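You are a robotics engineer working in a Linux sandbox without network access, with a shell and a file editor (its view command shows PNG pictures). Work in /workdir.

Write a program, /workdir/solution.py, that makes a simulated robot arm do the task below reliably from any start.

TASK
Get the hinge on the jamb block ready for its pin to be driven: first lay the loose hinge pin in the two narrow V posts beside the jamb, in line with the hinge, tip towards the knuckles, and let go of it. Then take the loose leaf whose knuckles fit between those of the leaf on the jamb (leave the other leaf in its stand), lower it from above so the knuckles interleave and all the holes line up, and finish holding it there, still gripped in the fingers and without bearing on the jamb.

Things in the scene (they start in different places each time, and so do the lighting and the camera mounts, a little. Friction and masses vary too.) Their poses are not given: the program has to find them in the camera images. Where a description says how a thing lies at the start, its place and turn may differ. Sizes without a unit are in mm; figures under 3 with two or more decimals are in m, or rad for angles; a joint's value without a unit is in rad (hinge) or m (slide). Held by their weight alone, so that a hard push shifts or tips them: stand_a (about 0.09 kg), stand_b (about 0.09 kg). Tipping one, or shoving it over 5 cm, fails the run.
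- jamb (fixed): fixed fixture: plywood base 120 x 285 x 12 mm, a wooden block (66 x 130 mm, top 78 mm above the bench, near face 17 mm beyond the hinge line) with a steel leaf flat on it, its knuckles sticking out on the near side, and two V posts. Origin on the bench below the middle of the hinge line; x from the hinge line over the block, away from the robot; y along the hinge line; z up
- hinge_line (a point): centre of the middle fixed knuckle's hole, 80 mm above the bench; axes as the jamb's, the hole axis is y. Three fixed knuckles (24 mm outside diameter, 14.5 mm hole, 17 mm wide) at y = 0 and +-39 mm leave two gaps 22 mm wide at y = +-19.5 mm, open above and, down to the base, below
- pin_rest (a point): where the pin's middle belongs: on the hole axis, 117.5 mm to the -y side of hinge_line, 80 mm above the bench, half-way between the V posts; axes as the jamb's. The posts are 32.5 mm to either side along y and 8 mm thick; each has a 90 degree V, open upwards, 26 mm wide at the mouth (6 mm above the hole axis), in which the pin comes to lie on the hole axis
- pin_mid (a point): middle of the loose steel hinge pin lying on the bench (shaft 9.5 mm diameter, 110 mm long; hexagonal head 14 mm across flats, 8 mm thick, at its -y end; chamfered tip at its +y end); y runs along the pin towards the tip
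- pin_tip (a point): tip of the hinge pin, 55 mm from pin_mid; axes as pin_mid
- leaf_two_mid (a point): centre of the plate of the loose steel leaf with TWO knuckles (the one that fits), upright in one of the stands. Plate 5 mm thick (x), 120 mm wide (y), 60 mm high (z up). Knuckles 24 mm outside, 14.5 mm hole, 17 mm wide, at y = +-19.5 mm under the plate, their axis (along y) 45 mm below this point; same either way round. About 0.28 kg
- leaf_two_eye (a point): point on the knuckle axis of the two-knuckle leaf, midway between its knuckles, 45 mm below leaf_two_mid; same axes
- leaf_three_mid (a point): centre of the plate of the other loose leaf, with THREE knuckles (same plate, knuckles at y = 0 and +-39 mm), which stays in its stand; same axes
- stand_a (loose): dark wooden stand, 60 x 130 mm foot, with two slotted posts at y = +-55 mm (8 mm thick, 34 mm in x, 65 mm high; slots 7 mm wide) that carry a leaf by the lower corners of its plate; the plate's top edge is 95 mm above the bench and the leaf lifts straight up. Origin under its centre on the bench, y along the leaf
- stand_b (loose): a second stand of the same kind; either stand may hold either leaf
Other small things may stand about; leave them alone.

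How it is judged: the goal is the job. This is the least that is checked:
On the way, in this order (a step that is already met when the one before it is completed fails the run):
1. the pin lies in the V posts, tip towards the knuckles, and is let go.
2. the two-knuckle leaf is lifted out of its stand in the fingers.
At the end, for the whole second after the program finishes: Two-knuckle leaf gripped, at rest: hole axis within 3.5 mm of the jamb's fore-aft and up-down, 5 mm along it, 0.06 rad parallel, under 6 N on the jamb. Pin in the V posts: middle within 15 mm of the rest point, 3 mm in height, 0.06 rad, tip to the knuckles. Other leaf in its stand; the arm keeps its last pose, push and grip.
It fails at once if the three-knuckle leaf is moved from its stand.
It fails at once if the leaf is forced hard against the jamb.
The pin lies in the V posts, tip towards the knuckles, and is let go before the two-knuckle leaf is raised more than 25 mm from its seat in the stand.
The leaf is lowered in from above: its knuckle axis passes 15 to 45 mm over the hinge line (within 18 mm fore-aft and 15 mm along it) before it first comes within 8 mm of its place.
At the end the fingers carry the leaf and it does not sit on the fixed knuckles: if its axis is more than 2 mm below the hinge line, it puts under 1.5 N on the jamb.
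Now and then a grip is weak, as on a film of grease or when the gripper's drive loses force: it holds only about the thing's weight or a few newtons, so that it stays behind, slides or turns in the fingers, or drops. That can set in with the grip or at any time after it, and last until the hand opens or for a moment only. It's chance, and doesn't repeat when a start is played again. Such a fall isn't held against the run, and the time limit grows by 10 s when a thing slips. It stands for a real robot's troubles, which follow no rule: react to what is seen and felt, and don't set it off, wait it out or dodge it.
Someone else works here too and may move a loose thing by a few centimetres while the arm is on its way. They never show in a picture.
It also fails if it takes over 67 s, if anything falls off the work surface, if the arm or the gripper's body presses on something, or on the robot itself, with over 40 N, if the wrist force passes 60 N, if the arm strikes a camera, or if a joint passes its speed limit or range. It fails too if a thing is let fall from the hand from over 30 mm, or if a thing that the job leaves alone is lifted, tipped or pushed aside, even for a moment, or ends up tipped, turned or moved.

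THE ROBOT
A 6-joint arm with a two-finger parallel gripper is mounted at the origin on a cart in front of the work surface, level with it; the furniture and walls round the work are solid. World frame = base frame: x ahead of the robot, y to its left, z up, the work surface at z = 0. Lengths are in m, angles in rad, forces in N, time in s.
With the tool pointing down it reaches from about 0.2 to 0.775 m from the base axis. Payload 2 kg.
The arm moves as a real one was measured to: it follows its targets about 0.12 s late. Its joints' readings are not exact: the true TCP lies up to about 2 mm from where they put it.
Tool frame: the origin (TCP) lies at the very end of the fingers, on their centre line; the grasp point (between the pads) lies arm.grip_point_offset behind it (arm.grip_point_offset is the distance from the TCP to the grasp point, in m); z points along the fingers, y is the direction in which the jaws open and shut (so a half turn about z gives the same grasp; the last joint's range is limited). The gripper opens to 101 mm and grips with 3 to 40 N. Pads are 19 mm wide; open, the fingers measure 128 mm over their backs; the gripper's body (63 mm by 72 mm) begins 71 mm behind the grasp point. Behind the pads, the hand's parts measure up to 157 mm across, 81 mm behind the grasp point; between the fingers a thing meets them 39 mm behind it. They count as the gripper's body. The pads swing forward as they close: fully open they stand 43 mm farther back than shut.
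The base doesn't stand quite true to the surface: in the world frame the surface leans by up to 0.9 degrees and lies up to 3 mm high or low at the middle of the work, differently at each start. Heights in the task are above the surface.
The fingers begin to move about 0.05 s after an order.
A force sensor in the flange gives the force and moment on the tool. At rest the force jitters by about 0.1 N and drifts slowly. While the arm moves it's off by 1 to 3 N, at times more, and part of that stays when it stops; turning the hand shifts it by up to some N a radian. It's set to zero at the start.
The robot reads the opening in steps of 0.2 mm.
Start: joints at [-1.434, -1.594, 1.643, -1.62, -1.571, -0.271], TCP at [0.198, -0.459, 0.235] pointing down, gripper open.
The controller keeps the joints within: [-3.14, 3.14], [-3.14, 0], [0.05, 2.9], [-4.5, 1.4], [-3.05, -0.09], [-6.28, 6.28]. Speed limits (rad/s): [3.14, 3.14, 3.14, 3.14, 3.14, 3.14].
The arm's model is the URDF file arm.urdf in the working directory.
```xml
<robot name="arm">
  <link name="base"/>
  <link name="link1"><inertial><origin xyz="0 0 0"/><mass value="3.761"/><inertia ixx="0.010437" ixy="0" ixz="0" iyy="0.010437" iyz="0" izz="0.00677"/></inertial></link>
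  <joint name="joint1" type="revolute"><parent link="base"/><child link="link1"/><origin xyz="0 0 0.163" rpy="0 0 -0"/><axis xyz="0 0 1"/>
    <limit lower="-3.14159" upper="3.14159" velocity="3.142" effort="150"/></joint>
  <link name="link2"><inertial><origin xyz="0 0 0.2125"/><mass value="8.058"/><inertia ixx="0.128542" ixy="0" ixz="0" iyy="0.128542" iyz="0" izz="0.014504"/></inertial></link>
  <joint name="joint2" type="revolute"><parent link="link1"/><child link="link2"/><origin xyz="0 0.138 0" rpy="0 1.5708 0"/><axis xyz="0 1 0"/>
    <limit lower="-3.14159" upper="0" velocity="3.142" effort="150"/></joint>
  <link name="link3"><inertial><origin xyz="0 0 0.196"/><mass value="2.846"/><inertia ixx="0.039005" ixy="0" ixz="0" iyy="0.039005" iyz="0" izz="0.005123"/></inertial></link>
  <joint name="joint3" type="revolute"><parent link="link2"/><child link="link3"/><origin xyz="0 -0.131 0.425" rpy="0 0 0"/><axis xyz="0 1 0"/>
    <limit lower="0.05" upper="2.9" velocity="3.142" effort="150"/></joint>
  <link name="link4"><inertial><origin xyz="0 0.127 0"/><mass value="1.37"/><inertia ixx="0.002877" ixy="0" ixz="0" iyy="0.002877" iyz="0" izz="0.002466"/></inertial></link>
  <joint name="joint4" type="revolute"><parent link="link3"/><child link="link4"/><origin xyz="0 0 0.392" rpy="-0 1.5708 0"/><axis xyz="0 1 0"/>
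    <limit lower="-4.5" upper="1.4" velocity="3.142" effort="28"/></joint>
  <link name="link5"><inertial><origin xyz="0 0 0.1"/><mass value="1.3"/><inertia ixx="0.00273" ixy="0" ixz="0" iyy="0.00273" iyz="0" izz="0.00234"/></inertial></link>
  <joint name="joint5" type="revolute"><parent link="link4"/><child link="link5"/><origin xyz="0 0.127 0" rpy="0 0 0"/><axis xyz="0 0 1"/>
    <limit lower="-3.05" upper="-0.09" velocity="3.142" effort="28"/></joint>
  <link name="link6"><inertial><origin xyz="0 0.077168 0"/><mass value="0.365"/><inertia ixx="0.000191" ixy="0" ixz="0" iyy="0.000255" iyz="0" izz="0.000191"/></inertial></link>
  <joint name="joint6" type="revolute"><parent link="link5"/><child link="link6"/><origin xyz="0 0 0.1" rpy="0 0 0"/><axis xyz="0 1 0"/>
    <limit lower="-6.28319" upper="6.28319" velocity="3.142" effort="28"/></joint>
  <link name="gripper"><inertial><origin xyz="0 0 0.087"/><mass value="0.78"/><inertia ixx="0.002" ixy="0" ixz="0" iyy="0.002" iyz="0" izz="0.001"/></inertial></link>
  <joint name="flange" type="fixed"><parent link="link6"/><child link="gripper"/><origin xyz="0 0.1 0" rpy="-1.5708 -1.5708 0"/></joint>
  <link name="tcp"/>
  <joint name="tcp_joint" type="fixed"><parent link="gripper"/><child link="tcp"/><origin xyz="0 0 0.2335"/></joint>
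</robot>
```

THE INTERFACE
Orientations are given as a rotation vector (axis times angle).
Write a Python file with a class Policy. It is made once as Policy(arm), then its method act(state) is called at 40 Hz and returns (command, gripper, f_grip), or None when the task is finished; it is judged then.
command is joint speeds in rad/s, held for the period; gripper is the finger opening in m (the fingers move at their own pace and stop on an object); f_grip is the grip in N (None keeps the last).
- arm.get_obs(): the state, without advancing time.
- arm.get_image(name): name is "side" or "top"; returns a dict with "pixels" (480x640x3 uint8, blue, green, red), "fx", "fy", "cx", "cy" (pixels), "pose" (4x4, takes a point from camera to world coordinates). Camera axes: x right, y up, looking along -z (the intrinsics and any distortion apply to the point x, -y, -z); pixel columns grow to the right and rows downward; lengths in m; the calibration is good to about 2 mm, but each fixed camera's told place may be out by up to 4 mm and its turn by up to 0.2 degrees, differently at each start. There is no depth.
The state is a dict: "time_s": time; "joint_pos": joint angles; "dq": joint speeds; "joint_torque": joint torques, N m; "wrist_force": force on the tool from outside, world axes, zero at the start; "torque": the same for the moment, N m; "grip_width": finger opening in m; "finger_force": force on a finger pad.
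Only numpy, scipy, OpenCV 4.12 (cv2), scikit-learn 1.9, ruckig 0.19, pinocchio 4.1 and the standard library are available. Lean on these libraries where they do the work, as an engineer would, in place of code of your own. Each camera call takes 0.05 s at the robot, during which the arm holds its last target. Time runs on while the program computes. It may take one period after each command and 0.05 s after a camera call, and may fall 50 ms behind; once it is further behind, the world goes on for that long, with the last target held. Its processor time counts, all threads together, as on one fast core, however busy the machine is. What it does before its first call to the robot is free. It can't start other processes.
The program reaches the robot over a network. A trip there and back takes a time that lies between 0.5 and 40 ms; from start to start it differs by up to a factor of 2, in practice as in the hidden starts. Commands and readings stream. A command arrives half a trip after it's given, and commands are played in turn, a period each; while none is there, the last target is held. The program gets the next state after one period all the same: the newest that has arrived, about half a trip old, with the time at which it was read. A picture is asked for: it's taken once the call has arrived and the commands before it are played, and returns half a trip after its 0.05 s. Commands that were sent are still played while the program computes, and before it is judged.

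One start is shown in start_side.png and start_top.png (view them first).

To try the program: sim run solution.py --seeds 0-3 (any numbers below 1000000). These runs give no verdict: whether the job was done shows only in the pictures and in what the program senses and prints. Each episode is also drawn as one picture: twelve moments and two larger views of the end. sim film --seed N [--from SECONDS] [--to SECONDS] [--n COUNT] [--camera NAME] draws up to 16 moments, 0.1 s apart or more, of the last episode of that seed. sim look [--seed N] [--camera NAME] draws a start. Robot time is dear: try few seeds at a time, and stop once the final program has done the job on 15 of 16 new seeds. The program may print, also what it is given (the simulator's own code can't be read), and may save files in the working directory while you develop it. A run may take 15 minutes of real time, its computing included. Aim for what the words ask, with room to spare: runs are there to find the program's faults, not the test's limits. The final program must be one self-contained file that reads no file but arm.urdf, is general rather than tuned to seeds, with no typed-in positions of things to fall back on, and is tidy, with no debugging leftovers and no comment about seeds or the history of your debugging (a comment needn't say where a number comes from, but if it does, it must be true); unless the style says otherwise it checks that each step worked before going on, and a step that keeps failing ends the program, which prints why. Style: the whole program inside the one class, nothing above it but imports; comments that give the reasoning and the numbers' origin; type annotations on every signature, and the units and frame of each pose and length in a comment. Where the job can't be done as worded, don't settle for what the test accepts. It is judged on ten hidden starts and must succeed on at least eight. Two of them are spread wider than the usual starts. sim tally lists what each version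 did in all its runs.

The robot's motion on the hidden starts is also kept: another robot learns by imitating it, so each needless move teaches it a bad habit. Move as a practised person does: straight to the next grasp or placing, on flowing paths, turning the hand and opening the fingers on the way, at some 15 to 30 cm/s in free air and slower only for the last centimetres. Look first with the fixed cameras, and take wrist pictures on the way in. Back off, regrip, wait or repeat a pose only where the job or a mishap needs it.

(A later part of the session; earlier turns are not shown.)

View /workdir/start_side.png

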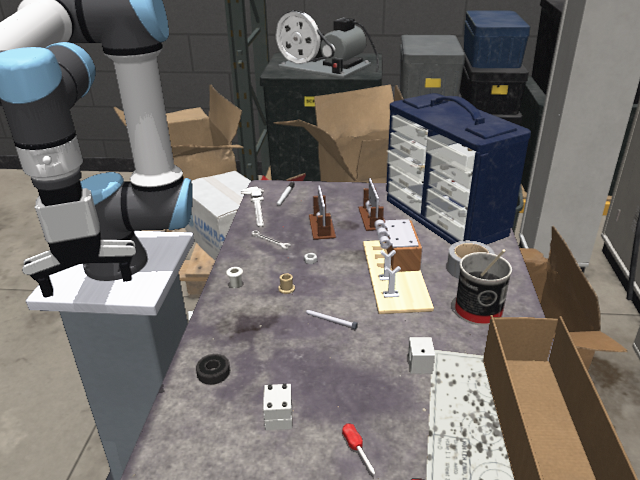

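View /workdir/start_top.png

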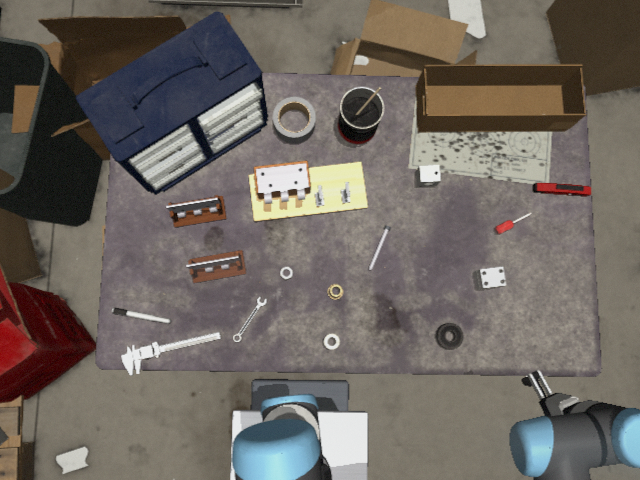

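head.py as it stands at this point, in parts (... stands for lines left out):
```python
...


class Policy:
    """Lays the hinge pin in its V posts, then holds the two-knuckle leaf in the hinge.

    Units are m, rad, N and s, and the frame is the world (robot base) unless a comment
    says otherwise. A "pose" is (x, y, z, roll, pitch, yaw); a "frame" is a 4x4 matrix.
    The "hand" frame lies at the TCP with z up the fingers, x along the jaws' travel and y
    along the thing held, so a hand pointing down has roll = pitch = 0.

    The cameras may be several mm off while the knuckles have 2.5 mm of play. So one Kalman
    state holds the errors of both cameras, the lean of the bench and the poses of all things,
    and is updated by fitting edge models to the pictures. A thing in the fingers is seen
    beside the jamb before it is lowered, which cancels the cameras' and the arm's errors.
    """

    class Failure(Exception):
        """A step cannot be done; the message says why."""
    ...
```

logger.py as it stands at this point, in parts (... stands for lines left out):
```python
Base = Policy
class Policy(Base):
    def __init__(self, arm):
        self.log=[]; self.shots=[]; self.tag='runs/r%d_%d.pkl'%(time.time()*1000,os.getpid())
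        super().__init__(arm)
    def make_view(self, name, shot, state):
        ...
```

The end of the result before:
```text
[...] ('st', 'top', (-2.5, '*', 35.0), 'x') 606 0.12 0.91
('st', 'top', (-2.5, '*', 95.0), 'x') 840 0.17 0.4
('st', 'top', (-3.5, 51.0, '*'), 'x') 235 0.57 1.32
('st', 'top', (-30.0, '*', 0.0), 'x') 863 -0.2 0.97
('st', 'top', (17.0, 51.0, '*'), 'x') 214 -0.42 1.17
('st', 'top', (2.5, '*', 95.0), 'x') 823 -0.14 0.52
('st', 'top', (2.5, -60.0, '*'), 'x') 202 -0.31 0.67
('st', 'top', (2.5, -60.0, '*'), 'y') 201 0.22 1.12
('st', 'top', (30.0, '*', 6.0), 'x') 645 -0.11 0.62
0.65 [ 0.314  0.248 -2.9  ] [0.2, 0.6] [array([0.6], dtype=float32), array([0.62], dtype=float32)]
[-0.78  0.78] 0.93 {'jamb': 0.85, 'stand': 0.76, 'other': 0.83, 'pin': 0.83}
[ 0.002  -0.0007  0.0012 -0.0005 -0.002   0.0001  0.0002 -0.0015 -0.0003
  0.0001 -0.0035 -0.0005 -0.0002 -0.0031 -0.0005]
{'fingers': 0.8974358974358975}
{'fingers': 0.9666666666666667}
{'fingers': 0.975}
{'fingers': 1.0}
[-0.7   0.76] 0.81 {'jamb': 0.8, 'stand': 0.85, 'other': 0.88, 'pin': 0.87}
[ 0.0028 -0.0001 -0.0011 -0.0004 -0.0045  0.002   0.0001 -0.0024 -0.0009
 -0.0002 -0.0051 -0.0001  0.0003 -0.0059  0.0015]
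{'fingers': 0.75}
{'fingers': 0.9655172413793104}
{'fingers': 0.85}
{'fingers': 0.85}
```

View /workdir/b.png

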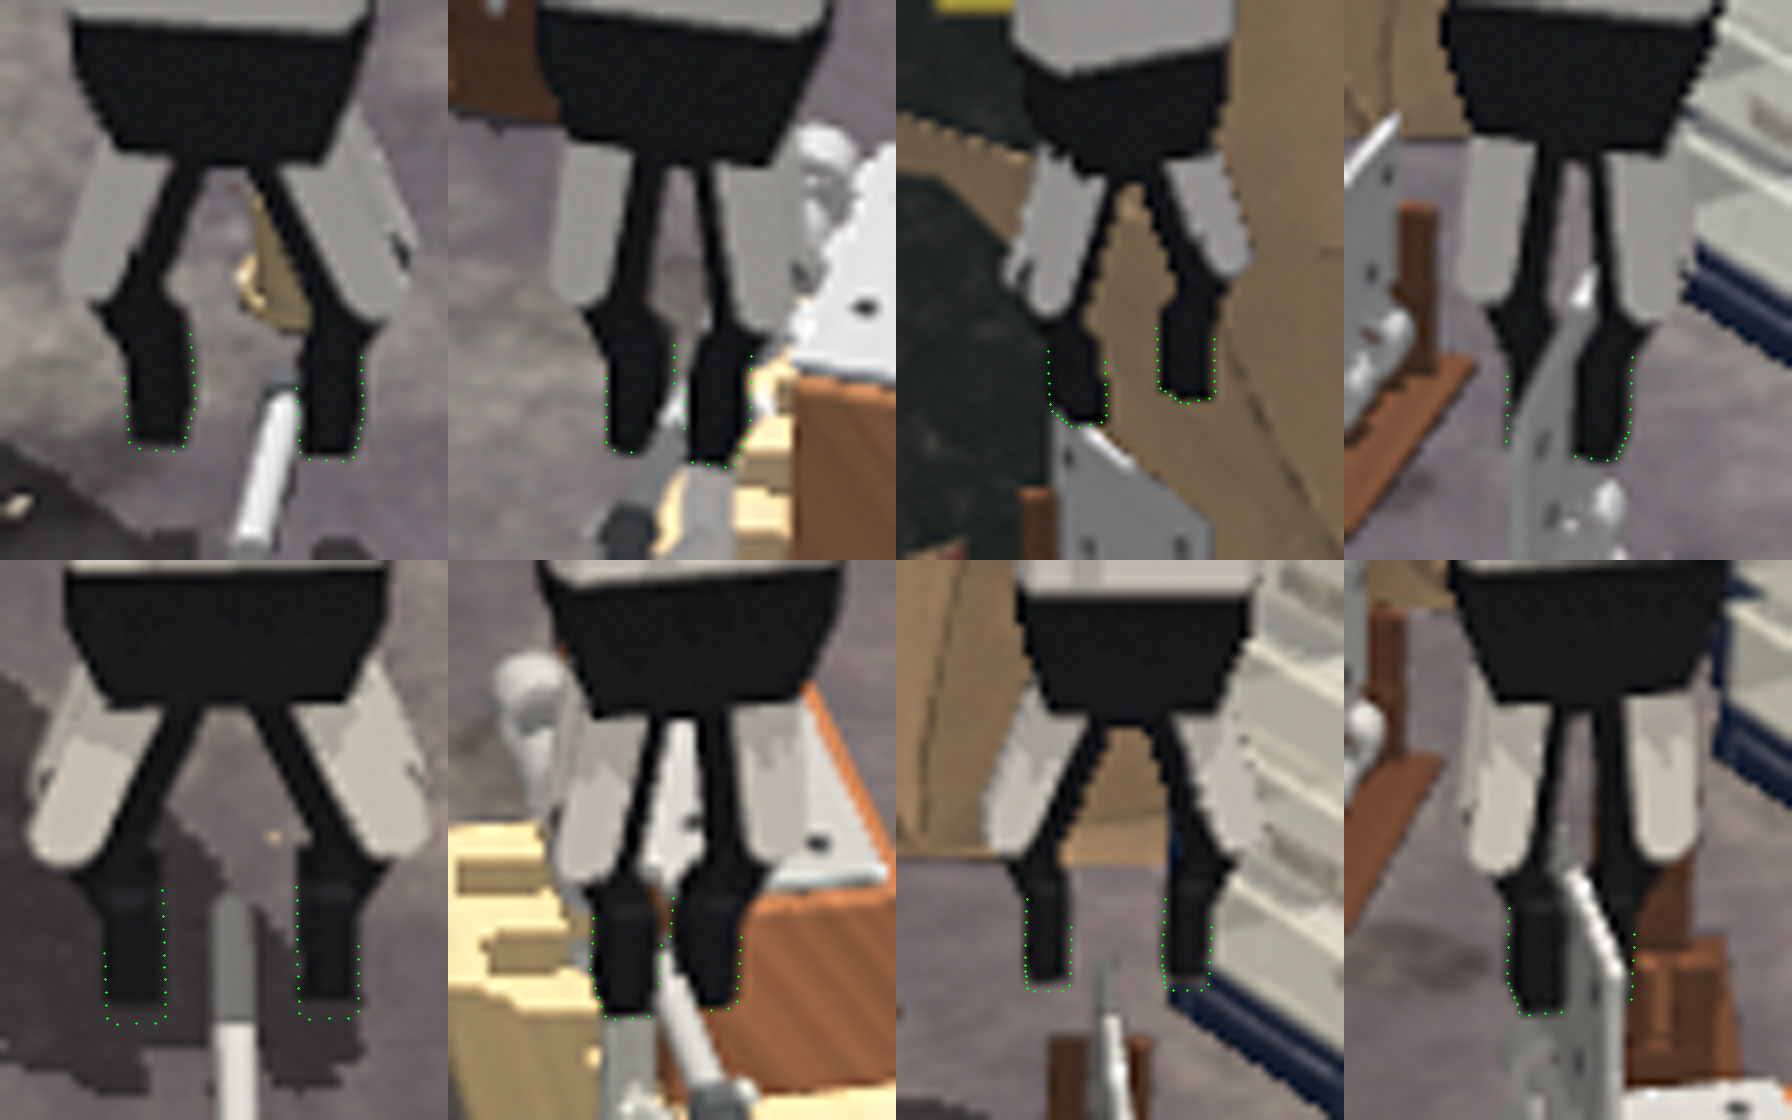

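```bash
cd /workdir; cat > head.py <<'E'
from __future__ import annotations

from collections.abc import Callable, Generator, Iterable, Iterator
from types import SimpleNamespace
from typing import Any

import cv2
import numpy as np
import pinocchio
import ruckig
from scipy.interpolate import CubicHermiteSpline
from scipy.optimize import approx_fprime


class Policy:
    """Lays the hinge pin in its V posts, then holds the two-knuckle leaf in the hinge.

    Units are m, rad, N and s, and the frame is the world (robot base) unless a comment says
    otherwise. A "pose" is (x, y, z, roll, pitch, yaw); a "frame" is a 4x4 matrix. The hand frame
    lies at the TCP with z up the fingers, x along the jaws' travel and y along the thing held,
    so a hand pointing down has roll = pitch = 0. A leaf's frame lies on its knuckle axis.

    The cameras may be several mm off, while the knuckles have 2.5 mm of play. So one Kalman
    state holds the errors of the cameras and the joints, the lean of the bench and the poses of
    all things. It is updated by fitting edge models to the pictures, the fingers among them, and
    by touch. The wrist hides the work from the top camera, so close-up looks use the side one.
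    The job is a generator that yields once per control period.
    """

    class Failure(Exception):
        """The job cannot go on; the message says why."""

    class Mishap(Exception):
        """A step went wrong but can be tried again."""

    # Parts of the state. Cameras: pose error in their own frame. Bench: height, roll, pitch.
    # Things on the bench: x, y, yaw in the bench frame; "stand" has the two-knuckle leaf.
    # Held thing: pose in the hand frame. Fingers: errors of the six joint readings.
    SLOT = {"top": slice(0, 6), "side": slice(6, 12), "bench": slice(12, 15), "jamb": slice(15, 18),
            "pin": slice(18, 21), "stand": slice(21, 24), "other": slice(24, 27), "held": slice(27, 33),
            "fingers": slice(33, 39)}
    BENCH_PIVOT = np.array([0.5, 0.0, 0.0])  # m, world: middle of the reach, about which the lean is taken
    LOOSE = (0.01, 0.01, 0.1)  # m, m, rad: spread given to a thing that has only been found roughly
    TOOL_TO_HAND = np.array([[0, 1, 0, 0], [1, 0, 0, 0], [0, 0, -1, 0], [0, 0, 0, 1.0]])
    DT = 0.025  # s: control period

    # From the task's sizes.
    HINGE_Z = 0.080  # m above the bench: hole axis of the jamb
    PIN_REST_Y = -0.1175  # m, jamb frame: middle of the pin in the V posts
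    PIN_Z = 0.0059  # m above the bench: middle of a pin that lies on its head (7 mm) and tip (4.75 mm)
    PIN_DIP = -0.02  # rad: roll of that pin, (7 - 4.75) mm over 110 mm
    PIN_BALANCE = -0.008  # m, pin frame: its centre of mass, where it has no urge to turn in the fingers
    SEAT_Z = 0.020  # m above the bench: knuckle axis of a leaf in its stand
    CLASH_Z = 0.024  # m above the hinge line: leaf's axis when knuckle stands on knuckle
    SEATED_Z = -0.003  # m above the hinge line: leaf's axis when its plate sits on the fixed knuckles

    LEAF_GRIP_Z = 0.039  # m, leaf frame: the TCP, 36 mm below the top edge so the whole pad is on the plate
    OPEN = 0.030  # m: opening on the way in; 10 mm spare each side, yet narrow enough to miss neighbours
    PIN_SEEN = 0.7  # least shaft score of a pin; in the pictures it scored over 0.8 and other tools up to 0.65
    TRIES = 5  # of any step, before giving up

    def __init__(self, arm: Any) -> None:
        cv2.setNumThreads(1)
        self.arm = arm
        self.robot = pinocchio.buildModelFromUrdf("arm.urdf")
        self.data = self.robot.createData()
        self.tcp = self.robot.getFrameId("tcp")
        self.build_models()

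        # Spreads are about half the task's bounds; 1 mrad at each joint is about 1 mm at the TCP.
        self.x, self.cov = np.zeros(39), np.eye(39)
        for name in ("top", "side"):
            self.reset(name, 0.0, 3 * [0.002] + 3 * [0.0015])
        self.reset("bench", 0.0, (0.002, 0.007, 0.007))
        self.reset("fingers", 0.0, 6 * [0.001])
        self.things: dict[str, SimpleNamespace] = {}  # edge models of what is in the scene
        self.pin_height, self.pin_roll = self.PIN_Z, self.PIN_DIP  # m, rad, bench frame
        self.pin_laid = False

        self.state: dict = {}
        self.forces: list[np.ndarray] = []  # N, world: every wrist reading so far
        self.joints: np.ndarray | None = None  # rad: the controller's target
        self.goal = np.zeros(6)  # hand pose, as the joints read, at which all legs will have ended
        self.legs: list[SimpleNamespace] = []
        self.opening, self.force = self.OPEN, 25.0  # m, N: the gripper's order
        self.least_width = -1.0  # m: the opening below which a held thing has gone
        self.script = self.job()

    def act(self, state: dict) -> tuple[np.ndarray, float, float] | None:
        """Run the job for one period and turn the legs under way into joint speeds (rad/s)."""
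        self.state = state
        self.forces.append(np.array(state["wrist_force"]))
        if self.joints is None:
            self.joints = np.array(state["joint_pos"], float)
            self.goal = self.pose(self.hand_frame(self.joints))
        try:
            next(self.script)
        except StopIteration:
            return None
        except self.Failure as failure:
            print(f"Stopped: {failure}.")
            return None
        for leg in self.legs:
            leg.time += self.DT
        self.legs = [leg for leg in self.legs if leg.time < leg.profile.duration]
        speeds = (self.joints_for(self.setpoint()) - self.joints) / self.DT
        speeds /= max(1.0, np.abs(speeds).max() / 2.6)  # rad/s, safely under the limit of 3.14
        self.joints += speeds * self.DT
        return speeds, self.opening, self.force

E
cat > job.py <<'E'
    # ------------------------------------------------------------------ the job

    def job(self) -> Iterator[None]:
        """The whole job; after a mishap it goes on from whichever thing is not yet in place."""
        self.survey(self.look("top"), self.look("side"))
        for _ in range(self.TRIES):
            try:
                if not self.pin_laid:
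                    yield from self.pick_pin()
                    yield from self.lay_pin()
                yield from self.pick_leaf()
                yield from self.hang_leaf()
                return
            except self.Mishap as mishap:
                print(f"At {self.state['time_s']:.1f} s {mishap}.")
                yield from self.recover()
        raise self.Failure(f"the job went wrong {self.TRIES} times")

    def recover(self) -> Iterator[None]:
        """Stop with an empty hand and find again the thing that is wanted next."""
        self.least_width, self.opening = -1.0, self.OPEN
        self.things.pop("held", None)
        self.brake()
        yield from self.until()
        lost_at = self.goal[:2].copy()
        if self.pin_laid:
            if np.linalg.norm(lost_at - self.x[self.SLOT["stand"]][:2]) < 0.02:
                yield from self.rise_to(0.125)
                if self.leaf_in_stand([self.look("side")]):
                    return
            yield from self.find_stand_again(lost_at)
            return
        yield from self.rise_to(0.06)
        yield from self.wait(0.2)  # the pin may still be bouncing
        side = self.look("side")
        if self.pin_in_posts(side):
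            self.pin_laid = True
        elif not self.find_pin([side], lost_at, 0.08):
            yield from self.find_pin_again(lost_at)

    def step_aside(self, place: np.ndarray) -> Generator[None, None, list]:
        """Take both pictures with a place (x, y in m, world) in view; the arm hides what is to its right."""
        yield from self.rise_to(0.135, 0.2)
        self.move(np.r_[place[0], place[1] - 0.17, self.goal[2:]], 0.28)
        yield from self.until()
        return [self.look("top"), self.look("side")]

    def find_pin_again(self, near: np.ndarray) -> Iterator[None]:
        """Find a pin that has got away near x, y (m, world): on the bench, on the jamb's base or across its edge."""
        views = yield from self.step_aside(near)
        if not any(self.find_pin(seen, near, 0.2, (0.0, 0.006, 0.012)) for seen in (views, views[:1], views[1:])):
            raise self.Failure("the pin is nowhere to be seen")

    def find_stand_again(self, near: np.ndarray) -> Iterator[None]:
        """Find the two-knuckle leaf's stand afresh with both cameras, from beside x, y (m, world)."""
        views = yield from self.step_aside(np.minimum(near, self.x[self.SLOT["stand"]][:2] + (1.0, 0.0)))
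        self.find_stands(views[0])
        self.refine(["stand", "other"], views, capture=1.5)
        if self.two_knuckles("stand", views[0]) < 0.3 or not self.leaf_in_stand(views):
            raise self.Failure("the two-knuckle leaf is not in its stand, and lying flat it cannot be gripped by its faces")

    def pin_grasp(self) -> np.ndarray:
        """The hand pose with the TCP on the surface under the pin's centre of mass."""
        x, y, yaw = self.x[self.SLOT["pin"]]
        under = self.bench(self.x) @ self.shift(x, y, self.pin_height - self.PIN_Z, yaw) @ self.shift(y=self.PIN_BALANCE)
        return self.hand_for(under, either_way=True)

    def pick_pin(self) -> Iterator[None]:
        """Grip the pin, after a look on the way down in case it has been moved."""
        for _ in range(self.TRIES):
            yield from self.reach(self.pin_grasp(), 0.10, 0.05)
            side = self.look("side")
            self.refine(["fingers"], [side], capture=3.0)
            before = self.x[self.SLOT["pin"]].copy()
            if self.pin_unmoved(side):
                break
            print(f"At {self.state['time_s']:.1f} s the pin was not where it had been.")
            if not self.find_pin([side], before[:2], 0.08):
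                yield from self.find_pin_again(before[:2])
        else:
            raise self.Failure("the pin keeps moving")

        # The pads have only 4 mm of height in which to catch the shaft, so the bench is felt for.
        grasp, tips = self.pin_grasp(), self.setback(self.OPEN)
        self.line_up(grasp)
        self.move(self.raised(grasp, 0.004 - tips), 0.10, 0.4)
        if (yield from self.guarded(8.0, 0.12)) is not None:
            raise self.Mishap("the fingers struck something beside the pin")
        self.move(self.raised(grasp, -0.016), 0.009, 0.2)
        if (yield from self.guarded(3.0)) is None:
            raise self.Mishap("there was no bench under the pin")
        joints = self.state["joint_pos"]
        if self.pin_height == self.PIN_Z:
            self.observe(lambda x: self.relative("fingers", "bench", x, joints)[2] + tips, 0.0005)
        self.move(self.raised(self.goal, tips + 0.0005), 0.05)  # the pads swing down as they close
        yield from self.wait(0.1)
        yield from self.grip("pin", 25.0, 0.0095)
        self.take_hold("pin", self.models["pin"], 0.0)
        del self.things["pin"]

    def lay_pin(self) -> Iterator[None]:
        """Carry the pin to the V posts, tip towards the knuckles, and let go once it touches them."""
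        self.pin_height, self.pin_roll = self.PIN_Z, self.PIN_DIP
        yield from self.reach(self.carrying_to(self.PIN_REST_Y, 0.0), 0.045, 0.025, 0.25)
        yield from self.until()
        side = self.look("side")
        self.refine(["fingers"], [side], capture=1.5)
        self.check_slip(side, {3: self.grid(0.6, 0.04)})
        rest = self.carrying_to(self.PIN_REST_Y, 0.0)
        self.line_up(rest)
        self.move(self.raised(rest, 0.004), 0.06, 0.3)
        push = yield from self.guarded(4.0, 0.12)
        if push is None:
            self.move(self.raised(rest, -0.005), 0.012, 0.2)
            push = yield from self.guarded(2.5)
        self.note("V", push, self.relative("held", "jamb", self.x, self.state["joint_pos"]))
        self.least_width, self.opening = -1.0, self.OPEN
        del self.things["held"]
        self.pin_laid = True
        while self.state["grip_width"] < 0.014:
            yield

    def leaf_grasp(self) -> np.ndarray:
        """The hand pose over the middle of the leaf, which then hangs straight under the pads."""
        return self.hand_for(self.place("stand", self.x) @ self.shift(z=self.SEAT_Z + self.LEAF_GRIP_Z), either_way=True)

    def pick_leaf(self) -> Iterator[None]:
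        """Grip the two-knuckle leaf, once a look shows that it is still there and that the pin lies in place."""
        for _ in range(self.TRIES):
            yield from self.reach(self.leaf_grasp(), 0.085, 0.055)
            side = self.look("side")
            if not self.pin_in_posts(side):
                self.pin_laid = False
                self.note("pin not in posts")
                yield from self.find_pin_again(self.on_hinge(self.PIN_REST_Y, 0.0)[:2, 3])
                yield from self.pick_pin()
                yield from self.lay_pin()
            elif self.leaf_in_stand([side]):
                break
            else:
                print(f"At {self.state['time_s']:.1f} s the stand was not where it had been.")
                yield from self.find_stand_again(self.goal[:2])
        else:
            raise self.Failure("the pin or the stand will not stay in place")
        self.refine(["fingers"], [side], capture=1.5)
        grasp = self.leaf_grasp()
        self.line_up(grasp)
        self.move(grasp, 0.07, 0.3)
        if (yield from self.guarded(6.0, 0.0, 0.0)) is not None:
            raise self.Mishap("the fingers struck the leaf")
        yield from self.grip("leaf", 40.0, 0.005)
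        self.take_hold("stand", self.models["leaf"], self.SEAT_Z)
        self.things["stand"] = self.models["empty"]

    def hang_leaf(self) -> Iterator[None]:
        """Carry the leaf over the hinge and lower it until the holes line up, touching nothing."""
        # 55 mm over the hinge line the knuckles clear the other leaf by 28 mm.
        yield from self.reach(self.carrying_to(0.0, 0.0), 0.055, 0.033, 0.22, 0.45)
        yield from self.until()
        yield from self.wait(0.1)
        side = self.look("side")
        self.refine(["fingers"], [side], capture=1.5)
        self.check_slip(side, {2: -np.arange(0.0, 0.034, 0.002)})
        held, shifts = self.SLOT["held"], None
        aside = np.zeros(2)  # m, jamb frame: x, y by which touch has corrected the aim
        for _ in range(2 * self.TRIES):
            home = self.carrying_to(aside[1], 0.0, aside[0], either_way=True)
            self.line_up(home)
            self.move(home, 0.02, 0.2)
            push = yield from self.guarded(2.2)
            joints = self.state["joint_pos"]
            height = self.relative("held", "jamb", self.x, joints)[2] - self.HINGE_Z
            self.note("hinge", push, height)
            if push is None:
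                break
            push = push @ self.place("jamb", self.x)[:3, :3]
            if height > self.CLASH_Z - 0.005 and height < self.CLASH_Z + 0.005:
                # Knuckle on knuckle. Knowing the height, the side picture now hints at which way the gap lies.
                if shifts is None:
                    before = self.relative("held", "jamb", self.x, joints)[1]
                    self.observe(lambda x: self.relative("held", "jamb", x, joints)[2] - self.HINGE_Z - self.CLASH_Z, 0.0005)
                    moved = self.relative("held", "jamb", self.x, joints)[1] - before
                    shifts = [moved - np.copysign(step, moved) * sign for step in (0.004, 0.008) for sign in (1, -1)]
                if not shifts:
                    raise self.Failure("the knuckles will not go between the fixed ones")
                aside[1] = shifts.pop(0)
                self.move(self.raised(self.goal, 0.004), 0.04)
                yield from self.until(0.05)
                self.line_up(self.carrying_to(aside[1], 0.0, aside[0], either_way=True))
                yield from self.until(0.05)
            elif np.linalg.norm(push[:2]) > abs(push[2]):
                aside += 0.0012 * push[:2] / np.linalg.norm(push[:2])  # rubbing: give way
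            else:
                yield from self.lift_off_seat(height - self.SEATED_Z)
        else:
            raise self.Failure("the leaf keeps bearing on the jamb")

    def lift_off_seat(self, slid: float) -> Iterator[None]:
        """The plate sits on the fixed knuckles, slid (m) sooner than expected; note where it now is in the hand.

        A leaf that has slid cannot be trusted to stay put, so it is gripped afresh while the knuckles carry it.
        """
        if slid > 0.004:
            print(f"At {self.state['time_s']:.1f} s the leaf had slid {1000 * slid:.0f} mm in the fingers.")
        self.x[self.SLOT["held"]][2] -= slid
        lost = -self.LEAF_GRIP_Z - self.x[self.SLOT["held"]][2]
        if lost > 0.004:
            self.least_width, self.opening = -1.0, 0.011  # little enough to keep the leaf upright
            yield from self.wait(0.25)
            self.move(self.raised(self.goal, -lost), 0.06, 0.3)
            yield from self.until()
            yield from self.grip("leaf", 40.0, 0.005)
            self.x[self.SLOT["held"]][2] += lost
        self.move(self.raised(self.goal, -self.SEATED_Z), 0.02, 0.2)
        yield from self.until()
        yield from self.wait(0.4)

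    def note(self, *a):
        print(round(self.state["time_s"], 2), *[np.round(v, 4).tolist() if isinstance(v, (np.ndarray, float)) else v for v in a])

    # ------------------------------------------------------------------ checks

    def on_hinge(self, y: float, z: float, x: float = 0.0) -> np.ndarray:
        """The world frame of a place (m) given from the hinge line along the jamb's axes."""
        return self.place("jamb", self.x) @ self.shift(x, y, self.HINGE_Z + z)

    def pin_unmoved(self, side: SimpleNamespace) -> bool:
        """Whether the picture shows the pin within 4 mm of where it is thought to be."""
        near = np.stack(np.meshgrid(self.grid(0.004, 0.002), self.grid(0.004, 0.002), 0.0), -1).reshape(-1, 3)
        score = self.shaft_score(side, self.x[self.SLOT["pin"]] + near).max()
        self.note("pin unmoved", float(score))
        return score > self.PIN_SEEN

    def pin_in_posts(self, side: SimpleNamespace) -> bool:
        """Whether the side picture shows the pin's dark head just outside the outer V post."""
        seen = np.linalg.inv(self.camera(side, self.x)) @ self.on_hinge(self.PIN_REST_Y, 0.0)
        spots = np.array([[(x, y, z) for x in (-0.003, 0.003) for z in (-0.003, 0.003)]
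                          for y in -0.063 + self.grid(0.012, 0.002)])
        pixels = self.pixels(side, self.apply(seen, spots))
        now, empty = (self.sample(view.image, pixels).mean((1, 2)) for view in (side, self.first_side))
        self.note("head", (now / empty).min(), now.min(), int((now/empty).argmin()) * 2 - 12)
        return True

    def leaf_in_stand(self, views: list) -> bool:
        """Whether the stand with its leaf fits the pictures best where it is thought to be."""
        self.things["stand"] = self.models["stand"]
        changes, scores = self.scan("stand", views, {0: self.grid(0.048, 0.003), 1: self.grid(0.048, 0.004)})
        here = scores[~changes.any(1)][0]
        self.note("stand", here, scores.max(), changes[scores.argmax()])
        return here > 0.45 and here > scores.max() - 0.03

    def check_slip(self, side: SimpleNamespace, grids: dict[int, np.ndarray]) -> None:
        """Correct the held thing's pose if one of a grid of slips (m or rad) fits the picture clearly better."""
        changes, scores = self.scan("held", [side], grids)
        self.note("slip", scores[~changes.any(1)][0], scores.max(), changes[scores.argmax()])
        if scores.max() > scores[~changes.any(1)][0] + 0.15:
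            self.x[self.SLOT["held"]] += changes[scores.argmax()]

E
cat > motion.py <<'E'
    # ------------------------------------------------------------------ moving

    def hand_frame(self, joints: np.ndarray) -> np.ndarray:
        """The hand frame in the world for joint angles (rad)."""
        pinocchio.framesForwardKinematics(self.robot, self.data, np.asarray(joints, float))
        return self.data.oMf[self.tcp].homogeneous @ self.TOOL_TO_HAND

    def joints_for(self, pose: np.ndarray) -> np.ndarray:
        """Joint angles (rad) for a hand pose close to the last one, by Newton steps."""
        joints, wanted = self.joints.copy(), self.frame(pose)
        for _ in range(3):
            now = self.hand_frame(joints)
            error = np.r_[wanted[:3, 3] - now[:3, 3], pinocchio.log3(wanted[:3, :3] @ now[:3, :3].T)]
            jacobian = pinocchio.computeFrameJacobian(self.robot, self.data, joints, self.tcp,
                                                      pinocchio.LOCAL_WORLD_ALIGNED)
            joints += np.linalg.solve(jacobian.T @ jacobian + 1e-5 * np.eye(6), jacobian.T @ error)
        return joints

    @staticmethod
    def setback(width: float) -> float:
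        """How far (m) the fingertips stand behind the TCP at an opening (m).

        The pads swing on an arc; a 55 mm link starting at 0.058 rad gives the task's 43 mm at 101 mm.
        """
        return 0.055 * (np.cos(0.058) - np.sqrt(1 - (np.sin(0.058) + width / 0.11) ** 2))

    def hand_for(self, frame: np.ndarray, either_way: bool = False) -> np.ndarray:
        """The hand pose, as the joints will read, that puts the true hand at a world frame by the shortest turn.

        With either_way a half turn counts as the same. The joints' errors are taken at the present
        joint angles, so a far goal is aimed at again on arrival.
        """
        frame = self.hand_frame(self.joints) @ np.linalg.inv(self.place("fingers", self.x, self.joints)) @ frame
        pose = self.pose(frame, self.goal[5])
        if either_way and abs(pose[5] - self.goal[5]) > np.pi / 2:
            return self.pose(frame @ self.shift(yaw=np.pi), self.goal[5])
        return pose

    def carrying_to(self, y: float, z: float, x: float = 0.0, either_way: bool = False) -> np.ndarray:
        """The hand pose that brings the held thing to a place (m) given from the hinge line."""
        grip = np.linalg.inv(self.frame(self.x[self.SLOT["held"]]))
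        turns = (0.0, np.pi) if self.things["held"] is self.models["leaf"] else (0.0,)
        return min((self.hand_for(self.on_hinge(y, z, x) @ self.shift(yaw=turn) @ grip) for turn in turns),
                   key=lambda pose: abs(pose[5] - self.goal[5]))

    def raised(self, pose: np.ndarray, height: float) -> np.ndarray:
        """A pose moved up by height (m), square to the bench."""
        return pose + np.r_[height * self.bench(self.x)[:3, 2], 0, 0, 0]

    def move(self, goal: np.ndarray, speed: float, accel: float = 0.7) -> None:
        """Add a straight leg from the present goal to a new hand pose, at speed (m/s) and accel (m/s^2).

        Legs add up, so one begun before the last has ended rounds the corner between them.
        """
        change = goal - self.goal
        length, turn = np.linalg.norm(change[:3]) + 1e-6, np.linalg.norm(change[3:]) + 1e-6
        request, profile = ruckig.InputParameter(1), ruckig.Trajectory(1)
        request.current_position, request.target_position = [0.0], [1.0]
        request.max_velocity = [min(speed / length, 1.8 / turn, 1e2)]  # turning at up to 1.8 rad/s
        request.max_acceleration = [min(accel / length, 4.0 / turn, 1e3)]
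        request.max_jerk = [8 * request.max_acceleration[0]]
        ruckig.Ruckig(1).calculate(request, profile)
        self.legs.append(SimpleNamespace(change=change, request=request, profile=profile, time=0.0, end=1.0))
        self.goal = goal.copy()

    def brake(self) -> None:
        """Bring all legs smoothly to rest."""
        for leg in self.legs:
            request = leg.request
            request.current_position, request.current_velocity, request.current_acceleration = leg.profile.at_time(leg.time)
            request.control_interface = ruckig.ControlInterface.Velocity
            ruckig.Ruckig(1).calculate(request, leg.profile)
            end = leg.profile.at_time(leg.profile.duration)[0][0]
            self.goal += leg.change * (end - leg.end)
            leg.time, leg.end = 0.0, end

    def setpoint(self) -> np.ndarray:
        """The hand pose that the legs have reached."""
        return self.goal - sum(leg.change * (leg.end - leg.profile.at_time(leg.time)[0][0]) for leg in self.legs)

    def time_left(self) -> float:
        """Seconds until all legs have ended."""
        return max((leg.profile.duration - leg.time for leg in self.legs), default=0.0)

    def tick(self) -> Iterator[None]:
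        """Let one period pass, minding that a held thing is still between the fingers."""
        yield
        if self.state["grip_width"] < self.least_width:
            raise self.Mishap(f"the {'leaf' if self.pin_laid else 'pin'} slipped out of the fingers")

    def wait(self, seconds: float) -> Iterator[None]:
        """Let so many seconds pass."""
        for _ in range(round(seconds / self.DT)):
            yield from self.tick()

    def until(self, left: float = 0.0) -> Iterator[None]:
        """Go on until the legs have only so many seconds left."""
        while self.time_left() > left:
            yield from self.tick()

    def guarded(self, limit: float, left: float = 0.0, lag: float = 0.2) -> Generator[None, None, np.ndarray | None]:
        """Like until, but if the force jumps by limit (N), stop there and return the jump (N, world).

        A move that is followed to its end is watched for lag (s) more, since the arm runs late. The
        sensor's error wanders as the arm moves, so the force is compared with that of 0.2 to 0.5 s ago.
        """
        while self.time_left() > left or (left == 0 and lag > 0):
            lag -= 0.0 if self.legs else self.DT
            yield from self.tick()
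            push = self.forces[-1] - np.median(self.forces[-20:-8], axis=0)
            if np.linalg.norm(push) > limit:
                self.goal, self.legs = self.pose(self.hand_frame(self.state["joint_pos"]), self.goal[5]), []
                return push
        return None

    def rise_to(self, z: float, left: float = 0.0) -> Iterator[None]:
        """Raise the TCP to z (m, world) if it is lower."""
        if self.goal[2] < z:
            self.move(self.raised(self.goal, z - self.goal[2]), 0.25)
        yield from self.until(left)

    def line_up(self, pose: np.ndarray) -> None:
        """Move level to straight over a hand pose, so that a descent begun with it is soon vertical."""
        self.move(self.raised(pose, self.goal[2] - pose[2]), 0.08, 0.5)

    def reach(self, pose: np.ndarray, cross: float, hover: float, speed: float = 0.28, accel: float = 0.7) -> Iterator[None]:
        """Arch over to hover (m) above a hand pose, crossing at least cross (m) above it."""
        over = self.raised(pose, cross)
        if np.linalg.norm(pose[:2] - self.goal[:2]) > 0.09 or "held" in self.things:
            climb = max(over[2], 0.12) - self.goal[2]
            if climb > 0:
                self.move(self.raised(self.goal, climb), speed, accel)
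                yield from self.until(0.5)
            self.move(over, speed, accel)
            yield from self.until(0.5)
        self.move(self.raised(pose, hover), 0.15, accel / 1.5)
        yield from self.until(0.05)

    def grip(self, what: str, force: float, thickness: float) -> Iterator[None]:
        """Close with force (N) on a thing of some thickness (m); the soft pads read 1 to 2 mm less."""
        self.opening, self.force = 0.0, force
        widths = []
        while len(widths) < 8 or (widths[-4] - widths[-1] > 0.0003 and len(widths) < 80):
            yield
            widths.append(self.state["grip_width"])
        if not 0.4 * thickness < widths[-1] < thickness + 0.002:
            raise self.Mishap(f"the fingers closed to {1000 * widths[-1]:.1f} mm, which is not the {what}")
        self.least_width = 0.4 * thickness

    def look(self, name: str) -> SimpleNamespace:
        """Take a picture. It is 0.05 s older than the reading that follows it, so the joints are interpolated."""
        before = self.arm.get_obs()
        shot = self.arm.get_image(name)
        after = self.arm.get_obs()
        path = CubicHermiteSpline(*([state[key] for state in (before, after)] for key in ("time_s", "joint_pos", "dq")))
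        return self.make_view(name, shot, path(max(before["time_s"], after["time_s"] - 0.05)), after["grip_width"])

E
python - <<'E'
s=open('percep.py').read()
s=s.replace('''shot: dict, state: dict) -> SimpleNamespace:
        """A picture with its calibration, and the solids of the arm (model, world frame) in it."""
        hand = self.hand_frame(state["joint_pos"])''','''shot: dict, joints: np.ndarray, width: float) -> SimpleNamespace:
        """A picture with its calibration and the arm's solids (model, world frame) at joints (rad) and opening (m)."""
        hand = self.hand_frame(joints)''').replace('self.finger_model(state["grip_width"])','self.finger_model(width)').replace('joints=state["joint_pos"], solids','joints=joints, solids')
s=s.replace('''(self.pin_height, self.PIN_DIP) if''','''(self.pin_height, self.pin_roll) if''')
s=s.replace('''        value = x[self.SLOT[name]]
        if name == "fingers":''','''        value = x[self.SLOT[name]]
        if name == "bench":
            return self.frame((*self.BENCH_PIVOT[:2], *value, 0.0)) @ self.shift(*-self.BENCH_PIVOT)
        if name == "fingers":''')
a=s.index('    def bench(self'); b=s.index('    def place(self')
s=s[:a]+s[b:]
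s=s.replace('''    def camera(self''','''    def relative(self, name: str, to: str, x: np.ndarray, joints: np.ndarray) -> np.ndarray:
        """The pose of one thing in another's frame, for state x and joint readings (rad)."""
        return self.pose(np.linalg.inv(self.place(to, x, joints)) @ self.place(name, x, joints))

    def observe(self, miss: Callable[[np.ndarray], float], spread: float) -> None:
        """Kalman update from a touch, at which miss(state) (m) is zero; a touch 4 sigma off was something else."""
        slope = approx_fprime(self.x, miss, 1e-6)
        variance = slope @ self.cov @ slope + spread ** 2
        self.note("observe", miss(self.x), np.sqrt(variance))
        if miss(self.x) ** 2 < 16 * variance:
            gain = self.cov @ slope / variance
            self.x -= gain * miss(self.x)
            self.cov -= np.outer(gain, gain) * variance

    def take_hold(self, name: str, model: SimpleNamespace, height: float) -> None:
        """Make the model that lies height (m) above a thing's origin the held thing, keeping its errors' correlations.

        The jaws centre it in x and square it to the pads; its y, z and roll stay as they were.
        """
        joints, held = self.state["joint_pos"], self.SLOT["held"]

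        def in_hand(x: np.ndarray) -> np.ndarray:
            pose = self.pose(np.linalg.inv(self.place("fingers", x, joints)) @ self.place(name, x) @ self.shift(z=height))
            return np.array([0.0, pose[1], pose[2], pose[3], 0.0, np.pi * (abs(pose[5]) > np.pi / 2)])

        step = np.eye(len(self.x))
        step[held] = approx_fprime(self.x, in_hand, 1e-6)
        self.x[held] = in_hand(self.x)
        self.cov = step @ self.cov @ step.T
        self.cov[held, held] += np.diag(np.square([0.0002, 0.0004, 0.0003, 0.003, 0.003, 0.003]))
        self.things["held"] = model

    def camera(self''')
# scan / search
a=s.index('    def search(self'); b=s.index('        slot = self.SLOT[name]\n        changes')
s=s[:a]+'''    def scan(self, name: str, views: list, grids: dict[int, np.ndarray]) -> tuple[np.ndarray, np.ndarray]:
        """A grid of changes (index in a thing's state: m or rad), and the share of its edges that show for each."""
'''+s[b:]
s=s.replace('''        score /= np.maximum(count, 20)
        self.x[slot] += changes[np.argmax(score)]
        return float(score.max())
''','''        return changes, score / np.maximum(count, 20)

    def search(self, name: str, view: SimpleNamespace, reach: tuple, step: tuple) -> None:
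        """Move a thing on the bench to its best fit within reach in x, y, yaw (m, m, rad)."""
        changes, scores = self.scan(name, [view], dict(enumerate(map(self.grid, reach, step))))
        self.x[self.SLOT[name]] += changes[scores.argmax()]
''')
s=s.replace('self.search("jamb", [top], {0: self.grid(0.016, 0.002), 1: self.grid(0.016, 0.002), 2: self.grid(0.06, 0.02)})','self.search("jamb", top, (0.016, 0.016, 0.06), (0.002, 0.002, 0.02))')
s=s.replace('self.search(name, [top], {0: self.grid(0.012, 0.002), 1: self.grid(0.016, 0.002), 2: self.grid(0.15, 0.03)})','self.search(name, top, (0.012, 0.016, 0.15), (0.002, 0.002, 0.03))')
s=s.replace(", alone: bool = False","").replace("([] if alone else self.surroundings(view, name))","self.surroundings(view, name)")
s=s.replace('''            wood *= self.clear_of(name, xy, 0.0, 0.08, 0.15)
''','''            wood *= self.clear_of(name, xy, 0.0, 0.08, 0.15)
        if self.two_knuckles("stand", top) < self.two_knuckles("other", top):
            first, second = self.x[self.SLOT["stand"]].copy(), self.x[self.SLOT["other"]].copy()
            self.reset("stand", second, self.LOOSE)
            self.reset("other", first, self.LOOSE)
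        self.things.update(stand=self.models["stand"], other=self.models["other"])
''').replace('''        for name in ("stand", "other"):
            self.reset(name, self.find_rect''','''        self.things.pop("other", None)
        for name in ("stand", "other"):
            self.reset(name, self.find_rect''')
a=s.index('    def find_pin(self')
s=s[:a]+'''    def best_shaft(self, views: list, near: np.ndarray | None, reach: float) -> tuple[float, np.ndarray | None]:
        """Score and x, y, yaw (m, rad, bench frame) of the most pin-like bar along the pictures' straight lines."""
        guesses = []
        for view in views:
            plan, xy = self.plan_view(view, self.pin_height, 0.002, near, reach + 0.07)
            lines = cv2.createLineSegmentDetector().detect(plan[..., 0].copy())[0]
            for start, end in [] if lines is None else xy[0, 0] + 0.002 * lines.reshape(-1, 2, 2):
                length = np.linalg.norm(end - start)
                if 0.03 < length < 0.135:
                    dx, dy = (end - start) / length
                    guesses += [(*((start + end) / 2 + slide * np.array([dx, dy]) + side * np.array([dy, -dx])),
                                 np.arctan2(-dx, dy))
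                                for slide in self.grid(max(0.12 - length, 0.012) / 2, 0.004) for side in (-0.004, 0.004)]
        if not guesses:
            return 0.0, None
        guesses = np.array(guesses)
        scores = np.max([self.shaft_score(view, guesses) for view in views], axis=0)
        around = np.stack(np.meshgrid(self.grid(0.008, 0.002), self.grid(0.008, 0.002), self.grid(0.03, 0.03)), -1)
        results = []
        for _ in range(6):
            poses = guesses[scores.argmax()] + around.reshape(-1, 3)
            scores[np.linalg.norm(guesses[:, :2] - poses[:, :2].mean(0), axis=1) < 0.02] = -1.0
            each = np.mean([self.shaft_score(view, poses) for view in views], axis=0)
            pose = poses[each > each.max() - 0.03].mean(0)
            results.append((float(each.max() - 0.4 * np.mean([self.capped(view, pose) for view in views])), pose))
        return max(results, key=lambda result: result[0])

    def find_pin(self, views: list, near: np.ndarray | None = None, reach: float = np.inf, floors: tuple = (0.0,)) -> bool:
        """Find the pin within reach of near (m, bench frame), lying on one of the floors (m above the bench)."""
        results = []
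        for floor in floors:
            self.pin_height = self.PIN_Z + floor
            results.append((*self.best_shaft(views, near, reach), self.pin_height))
        score, pose, self.pin_height = max(results, key=lambda result: result[0])
        self.note("find pin", score, pose, self.pin_height)
        if score < self.PIN_SEEN:
            return False
        if sum(self.head_vote(view, pose) for view in views) < 0:
            pose[2] += np.pi
        self.reset("pin", pose, (0.005, 0.005, 0.03))
        self.things["pin"] = self.models["pin"]
        self.refine(["pin"], views)
        return True

    def survey(self, top: SimpleNamespace, side: SimpleNamespace) -> None:
        """Find everything in the first two pictures."""
        self.first_side = side
        self.find_jamb(top)
        found = self.refine(["jamb"], [top, side], capture=6.0)
        self.find_stands(top)
        found |= self.refine(["stand", "other"], [top, side], capture=2.25)
        self.note("survey", {k: round(v, 2) for k, v in found.items()}, self.two_knuckles("stand", top), self.two_knuckles("other", top))
        for name in ("jamb", "stand"):
            if found[name] < 0.5:  # about 0.8 when the fit is right
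                raise self.Failure(f"the {name} was not found")
        if self.two_knuckles("stand", top) - self.two_knuckles("other", top) < 0.4:
            raise self.Failure("the two leaves cannot be told apart")
        if not (self.find_pin([top, side]) or self.find_pin([top])):
            raise self.Failure("the pin was not found")

'''
s=s.replace("        self.dbg.append((cues[:, 0] - cues[:, 1]).astype(float).round(1).tolist())\n","        self.note('vote', (cues[:, 0] - cues[:, 1]).astype(float))\n")
s=s.replace("rough = np.abs(np.diff(grey[:, 0, 1:11])).mean(1)  # a forged tool is mottled, the pin is even","# A forged tool is mottled, while the pin is even but for a shadow's edge or two.\n        rough = np.sort(np.abs(np.diff(grey[:, 0, 1:11])), axis=1)[:, :-2].mean(1)").replace("np.clip(2 * (rough - 0.04), 0, 0.4)","np.clip(3 * (rough - 0.03), 0, 0.4)")
open('percep.py','w').write(s)
for f in ('percep.py','job.py','motion.py'):
    s=open(f).read().replace('self.bench(self.x)','self.place("bench", self.x)').replace('self.bench(x)','self.place("bench", x)'); open(f,'w').write(s)
E
cat > logger.py <<'E'

import pickle, time, os
Base = Policy
class Policy(Base):
    PROBE = True
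    def __init__(self, arm):
        self.log=[]; self.shots=[]; self.tag='runs/r%d_%d.pkl'%(time.time()*1000,os.getpid())
        super().__init__(arm)
    def make_view(self, name, shot, joints, width):
        self.shots.append(dict(name=name,shot=shot,joints=joints,width=width,t=self.state['time_s'],before=self.state,after=self.arm.get_obs(),ph=self.pin_height,x=self.x.copy(),cov=self.cov.copy(),things={k:n for k,v in self.things.items() for n,m in self.models.items() if m is v}))
        return super().make_view(name, shot, joints, width)
    def job(self):
        yield from super().job()
        print('DONE at', self.state['time_s'])
        if not self.PROBE: return
        self.look('side')
        home=self.goal.copy(); R=self.place('jamb',self.x)[:3,:3]; out=[]
        for d in ((0,1,0),(0,-1,0),(1,0,0),(0,0,-1)):
            d=R@np.array(d,float); h0=self.hand_frame(self.state['joint_pos'])[:3,3]
            self.move(home+np.r_[d*0.008,0,0,0],0.008,0.2)
            hit=yield from self.guarded(1.5)
            out.append(1000*(self.goal[:3]-h0)@d if hit is not None else np.nan)
            self.move(home,0.03); yield from self.until(); yield from self.wait(0.45)
        print('PROBE',np.round(out,2),'err x %.1f y %.1f z %.1f'%(3-out[2],(out[1]-out[0])/2,out[3]-3))
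    def act(self, s):
        try: r=super().act(s)
        except Exception:
            import traceback; print(traceback.format_exc()); r=None
        self.log.append(dict(s,cmd=self.setpoint(),hand=self.pose(self.hand_frame(s['joint_pos']),self.goal[5]),qc=self.joints.copy(),opening=self.opening))
        if r is None:
            pickle.dump(dict(log=self.log,shots=self.shots,x=self.x),open(self.tag,'wb')); print(self.tag)
        return r
E
cat > build.sh <<'E'
cat head.py job.py motion.py percep.py > pv.py; cat pv.py logger.py > dev.py
E
sh build.sh; cat > t1.py <<'E'
from tools import *
import pv,time
for d in load():
    p=pv.Policy(None); p.state=d['s']; t=time.process_time()
    V=[p.make_view(n,d[n],d['s']['joint_pos'],0.1) for n in ('top','side')]
    p.survey(*V); print('  ',round(time.process_time()-t,2))
E
python t1.py | grep -v vote | grep -v survey | tr '\n' ' '; sim run dev.py --seeds 0-3
```

```text
0.0 find pin 0.9312 [0.4618, -0.2317, -0.0813] 0.0059    0.64 0.0 find pin 0.8374 [0.5474, -0.3744, 0.0999] 0.0059    0.83 0.0 find pin 0.9375 [0.4769, -0.3716, 1.2511] 0.0059    0.81 0.0 find pin 0.974 [0.4222, -0.2929, -2.1042] 0.0059    0.83 0.0 find pin 0.9077 [0.5723, -0.2789, 1.3925] 0.0059    0.82 0.0 find pin 0.9671 [0.514, -0.3293, 1.3916] 0.0059    0.61 0.0 find pin 1.0 [0.5684, -0.3366, -1.0113] 0.0059    0.66 0.0 find pin 0.9106 [0.3855, -0.2289, 1.115] 0.0059    0.9 0.0 find pin 0.9832 [0.4592, -0.2117, -0.9082] 0.0059    0.66 0.0 find pin 1.0 [0.3879, -0.2141, -1.8077] 0.0059    0.88 0.0 find pin 0.9889 [0.4026, -0.1913, 1.5332] 0.0059    0.65 0.0 find pin 0.8889 [0.4584, -0.2704, 1.9231] 0.0059    0.83 0.0 find pin 0.9106 [0.4721, -0.2898, 2.53] 0.0059    0.68 0.0 find pin 0.9787 [0.4944, -0.2935, 2.5784] 0.0059    0.85 seed 0: ran (25.09 s, 0.51 s of it while the program computed)
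  peaks (forces smoothed over 0.04 s; joint_speed as a share of its limit): {'wrist_N': 14.01, 'joint_speed': 0.53}
  printed:
    0.0 survey {'jamb': 0.85, 'stand': 0.76, 'other': 0.83} 0.791 -0.7739
    0.0 find pin 0.9312 [0.4618, -0.2317, -0.0813] 0.0059
    0.0 vote [-0.9391, -0.3672]
    0.0 vote [0.045, -0.3832]
    2.75 pin unmoved 0.8528
    3.92 observe 0.0026 0.0013
    7.12 slip 0.8041 0.8217 [0.0, 0.0, 0.0, 0.04, 0.0, 0.0]
    8.23 V [-3.0541, 0.7374, 4.9054] [-0.0001, -0.1175, 0.0807, 0.0, 0.0003, -0.0]
    11.28 head 0.29198173 55.603107 -4
    11.28 stand 0.6977 0.6977 [0.0, 0.0, 0.0]
    16.47 slip 0.3425 0.3938 [0.0, 0.0, -0.006, 0.0, 0.0, 0.0]
    18.62 hinge None -0.0003
    DONE at 18.625
    PROBE [2.43 3.13 3.16 2.69] err x -0.2 y 0.4 z -0.3
    runs/r1799222244084_1507.pkl
seed 1: ran (20.81 s, 2.02 s of it while the program computed)
  peaks (forces smoothed over 0.04 s; joint_speed as a share of its limit): {'wrist_N': 0.85, 'joint_speed': 0.26}
  printed:
    0.0 survey {'jamb': 0.79, 'stand': 0.85, 'other': 0.88} 0.759 -0.7411
    0.0 find pin 0.8374 [0.5474, -0.3744, 0.0999] 0.0059
    0.0 vote [1.6701, 0.0772]
    0.0 vote [1.9216, 0.3731]
    2.76 pin unmoved 0.6475
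    At 2.8 s the pin was not where it had been.
    2.76 find pin 0.6585 [0.5478, -0.3787, 0.119] 0.0059
    4.59 find pin 0.5878 [0.5457, -0.3754, 0.0829] 0.0119
    4.59 find pin 0.9096 [0.5464, -0.3735, -3.0414] 0.0179
    4.59 vote [-1.8115, -0.0438]
    6.4 pin unmoved 0.5542
    At 6.4 s the pin was not where it had been.
    6.4 find pin 0.6621 [0.5483, -0.3773, 0.1341] 0.0059
    8.19 find pin 0.48 [0.5481, -0.3774, 0.0948] 0.0059
    8.19 find pin 0.93 [0.5482, -0.3773, 0.0934] 0.0059
    8.19 vote [1.7572, 0.0315]
    9.98 pin unmoved 0.6484
    At 10.0 s the pin was not where it had been.
    9.98 find pin 0.6619 [0.5477, -0.3791, 0.1191] 0.0059
    11.82 find pin 0.5498 [0.5471, -0.3788, 0.0735] 0.0059
    11.82 find pin 0.9452 [0.5486, -0.3773, 0.111] 0.0059
    11.82 vote [1.7153, 0.0066]
    13.62 pin unmoved 0.6451
    At 13.6 s the pin was not where it had been.
    13.62 find pin 0.6623 [0.5477, -0.379, 0.1194] 0.0059
    15.46 find pin 0.5219 [0.5471, -0.3777, 0.0731] 0.0059
    15.46 find pin 0.9476 [0.5491, -0.3767, 0.1181] 0.0059
    15.46 vote [1.6719, 0.0394]
    17.23 pin unmoved 0.6463
    At 17.2 s the pin was not where it had been.
    17.23 find pin 0.6668 [0.548, -0.3795, -3.0262] 0.0059
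    19.07 find pin 0.5454 [0.5455, -0.3758, -3.0585] 0.0119
    19.07 find pin 0.9505 [0.549, -0.3767, 0.1181] 0.0059
    19.07 vote [1.6179, 0.0144]
    Stopped: the pin keeps moving.
    runs/r1799222244236_1515.pkl
seed 2: ran (24.66 s, 0.51 s of it while the program computed)
  peaks (forces smoothed over 0.04 s; joint_speed as a share of its limit): {'wrist_N': 13.55, 'joint_speed': 0.5}; upsets: ['hinge_pin was moved 19 mm at 1.6 s']
  printed:
    0.0 survey {'jamb': 0.86, 'stand': 0.82, 'other': 0.88} 0.7324 -0.7431
    0.0 find pin 0.974 [0.4222, -0.2929, -2.1042] 0.0059
    0.0 vote [-1.8757, -0.2591]
    0.0 vote [-1.6766, -0.3448]
    2.52 pin unmoved 0.442
    At 2.5 s the pin was not where it had been.
    2.52 find pin 0.8972 [0.4371, -0.3039, -2.0987] 0.0059
    2.52 vote [-1.627, -0.5361]
    3.09 pin unmoved 0.8515
    4.41 observe 0.0013 0.0014
    6.98 slip 0.8516 0.8898 [0.0, 0.0, 0.0, -0.04, 0.0, 0.0]
    8.15 V [-1.8894, 0.4585, 4.1385] [-0.0001, -0.1175, 0.0802, 0.0, 0.0003, -0.0]
    11.0 head 0.3355242 65.257164 0
    11.0 stand 0.8034 0.8034 [0.0, 0.0, 0.0]
    15.89 slip 0.6236 0.6236 [0.0, 0.0, -0.0, 0.0, 0.0, 0.0]
    18.08 hinge None -0.0003
    DONE at 18.0833
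    PROBE [2.39 3.3  3.48 2.63] err x -0.5 y 0.5 z -0.4
    runs/r1799222244137_1511.pkl
seed 3: ran (23.52 s, 0.47 s of it while the program computed)
  peaks (forces smoothed over 0.04 s; joint_speed as a share of its limit): {'wrist_N': 11.48, 'joint_speed': 0.65}; upsets: ['hinge_pin was moved 25 mm at 1.2 s']
  printed:
    0.0 survey {'jamb': 0.83, 'stand': 0.89, 'other': 0.87} 0.7819 -0.7942
    0.0 find pin 0.9375 [0.4769, -0.3716, 1.2511] 0.0059
    0.0 vote [1.4234, 0.3165]
    0.0 vote [1.1453, 0.7554]
    2.54 pin unmoved 0.0143
    At 2.5 s the pin was not where it had been.
    2.54 find pin 0.9507 [0.4627, -0.3523, 1.2559] 0.0059
    2.54 vote [1.1094, -0.1978]
    3.16 pin unmoved 0.9251
    4.62 observe -0.0001 0.0014
    6.9 slip 0.562 0.7664 [0.0, 0.0, 0.0, 0.12, 0.0, 0.0]
    7.84 V [-0.4742, -0.0403, 3.2602] [0.0001, -0.1175, 0.0826, -0.0, -0.0002, 0.0]
    10.29 head 0.4259128 50.19702 -2
    10.29 stand 0.7276 0.7276 [0.0, 0.0, 0.0]
    14.7 slip 0.4194 0.4277 [0.0, 0.0, -0.032, 0.0, 0.0, 0.0]
    16.86 hinge None -0.0002
    DONE at 16.8583
    PROBE [1.77 3.78 3.64 3.62] err x -0.6 y 1.0 z 0.6
    runs/r1799222244143_1512.pkl
seed 0 drawn, picture: /workdir/pics/film_20_0.png
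seed 1 drawn, picture: /workdir/pics/film_20_1.png
seed 2 drawn, picture: /workdir/pics/film_20_2.png
seed 3 drawn, picture: /workdir/pics/film_20_3.png
4 run
```

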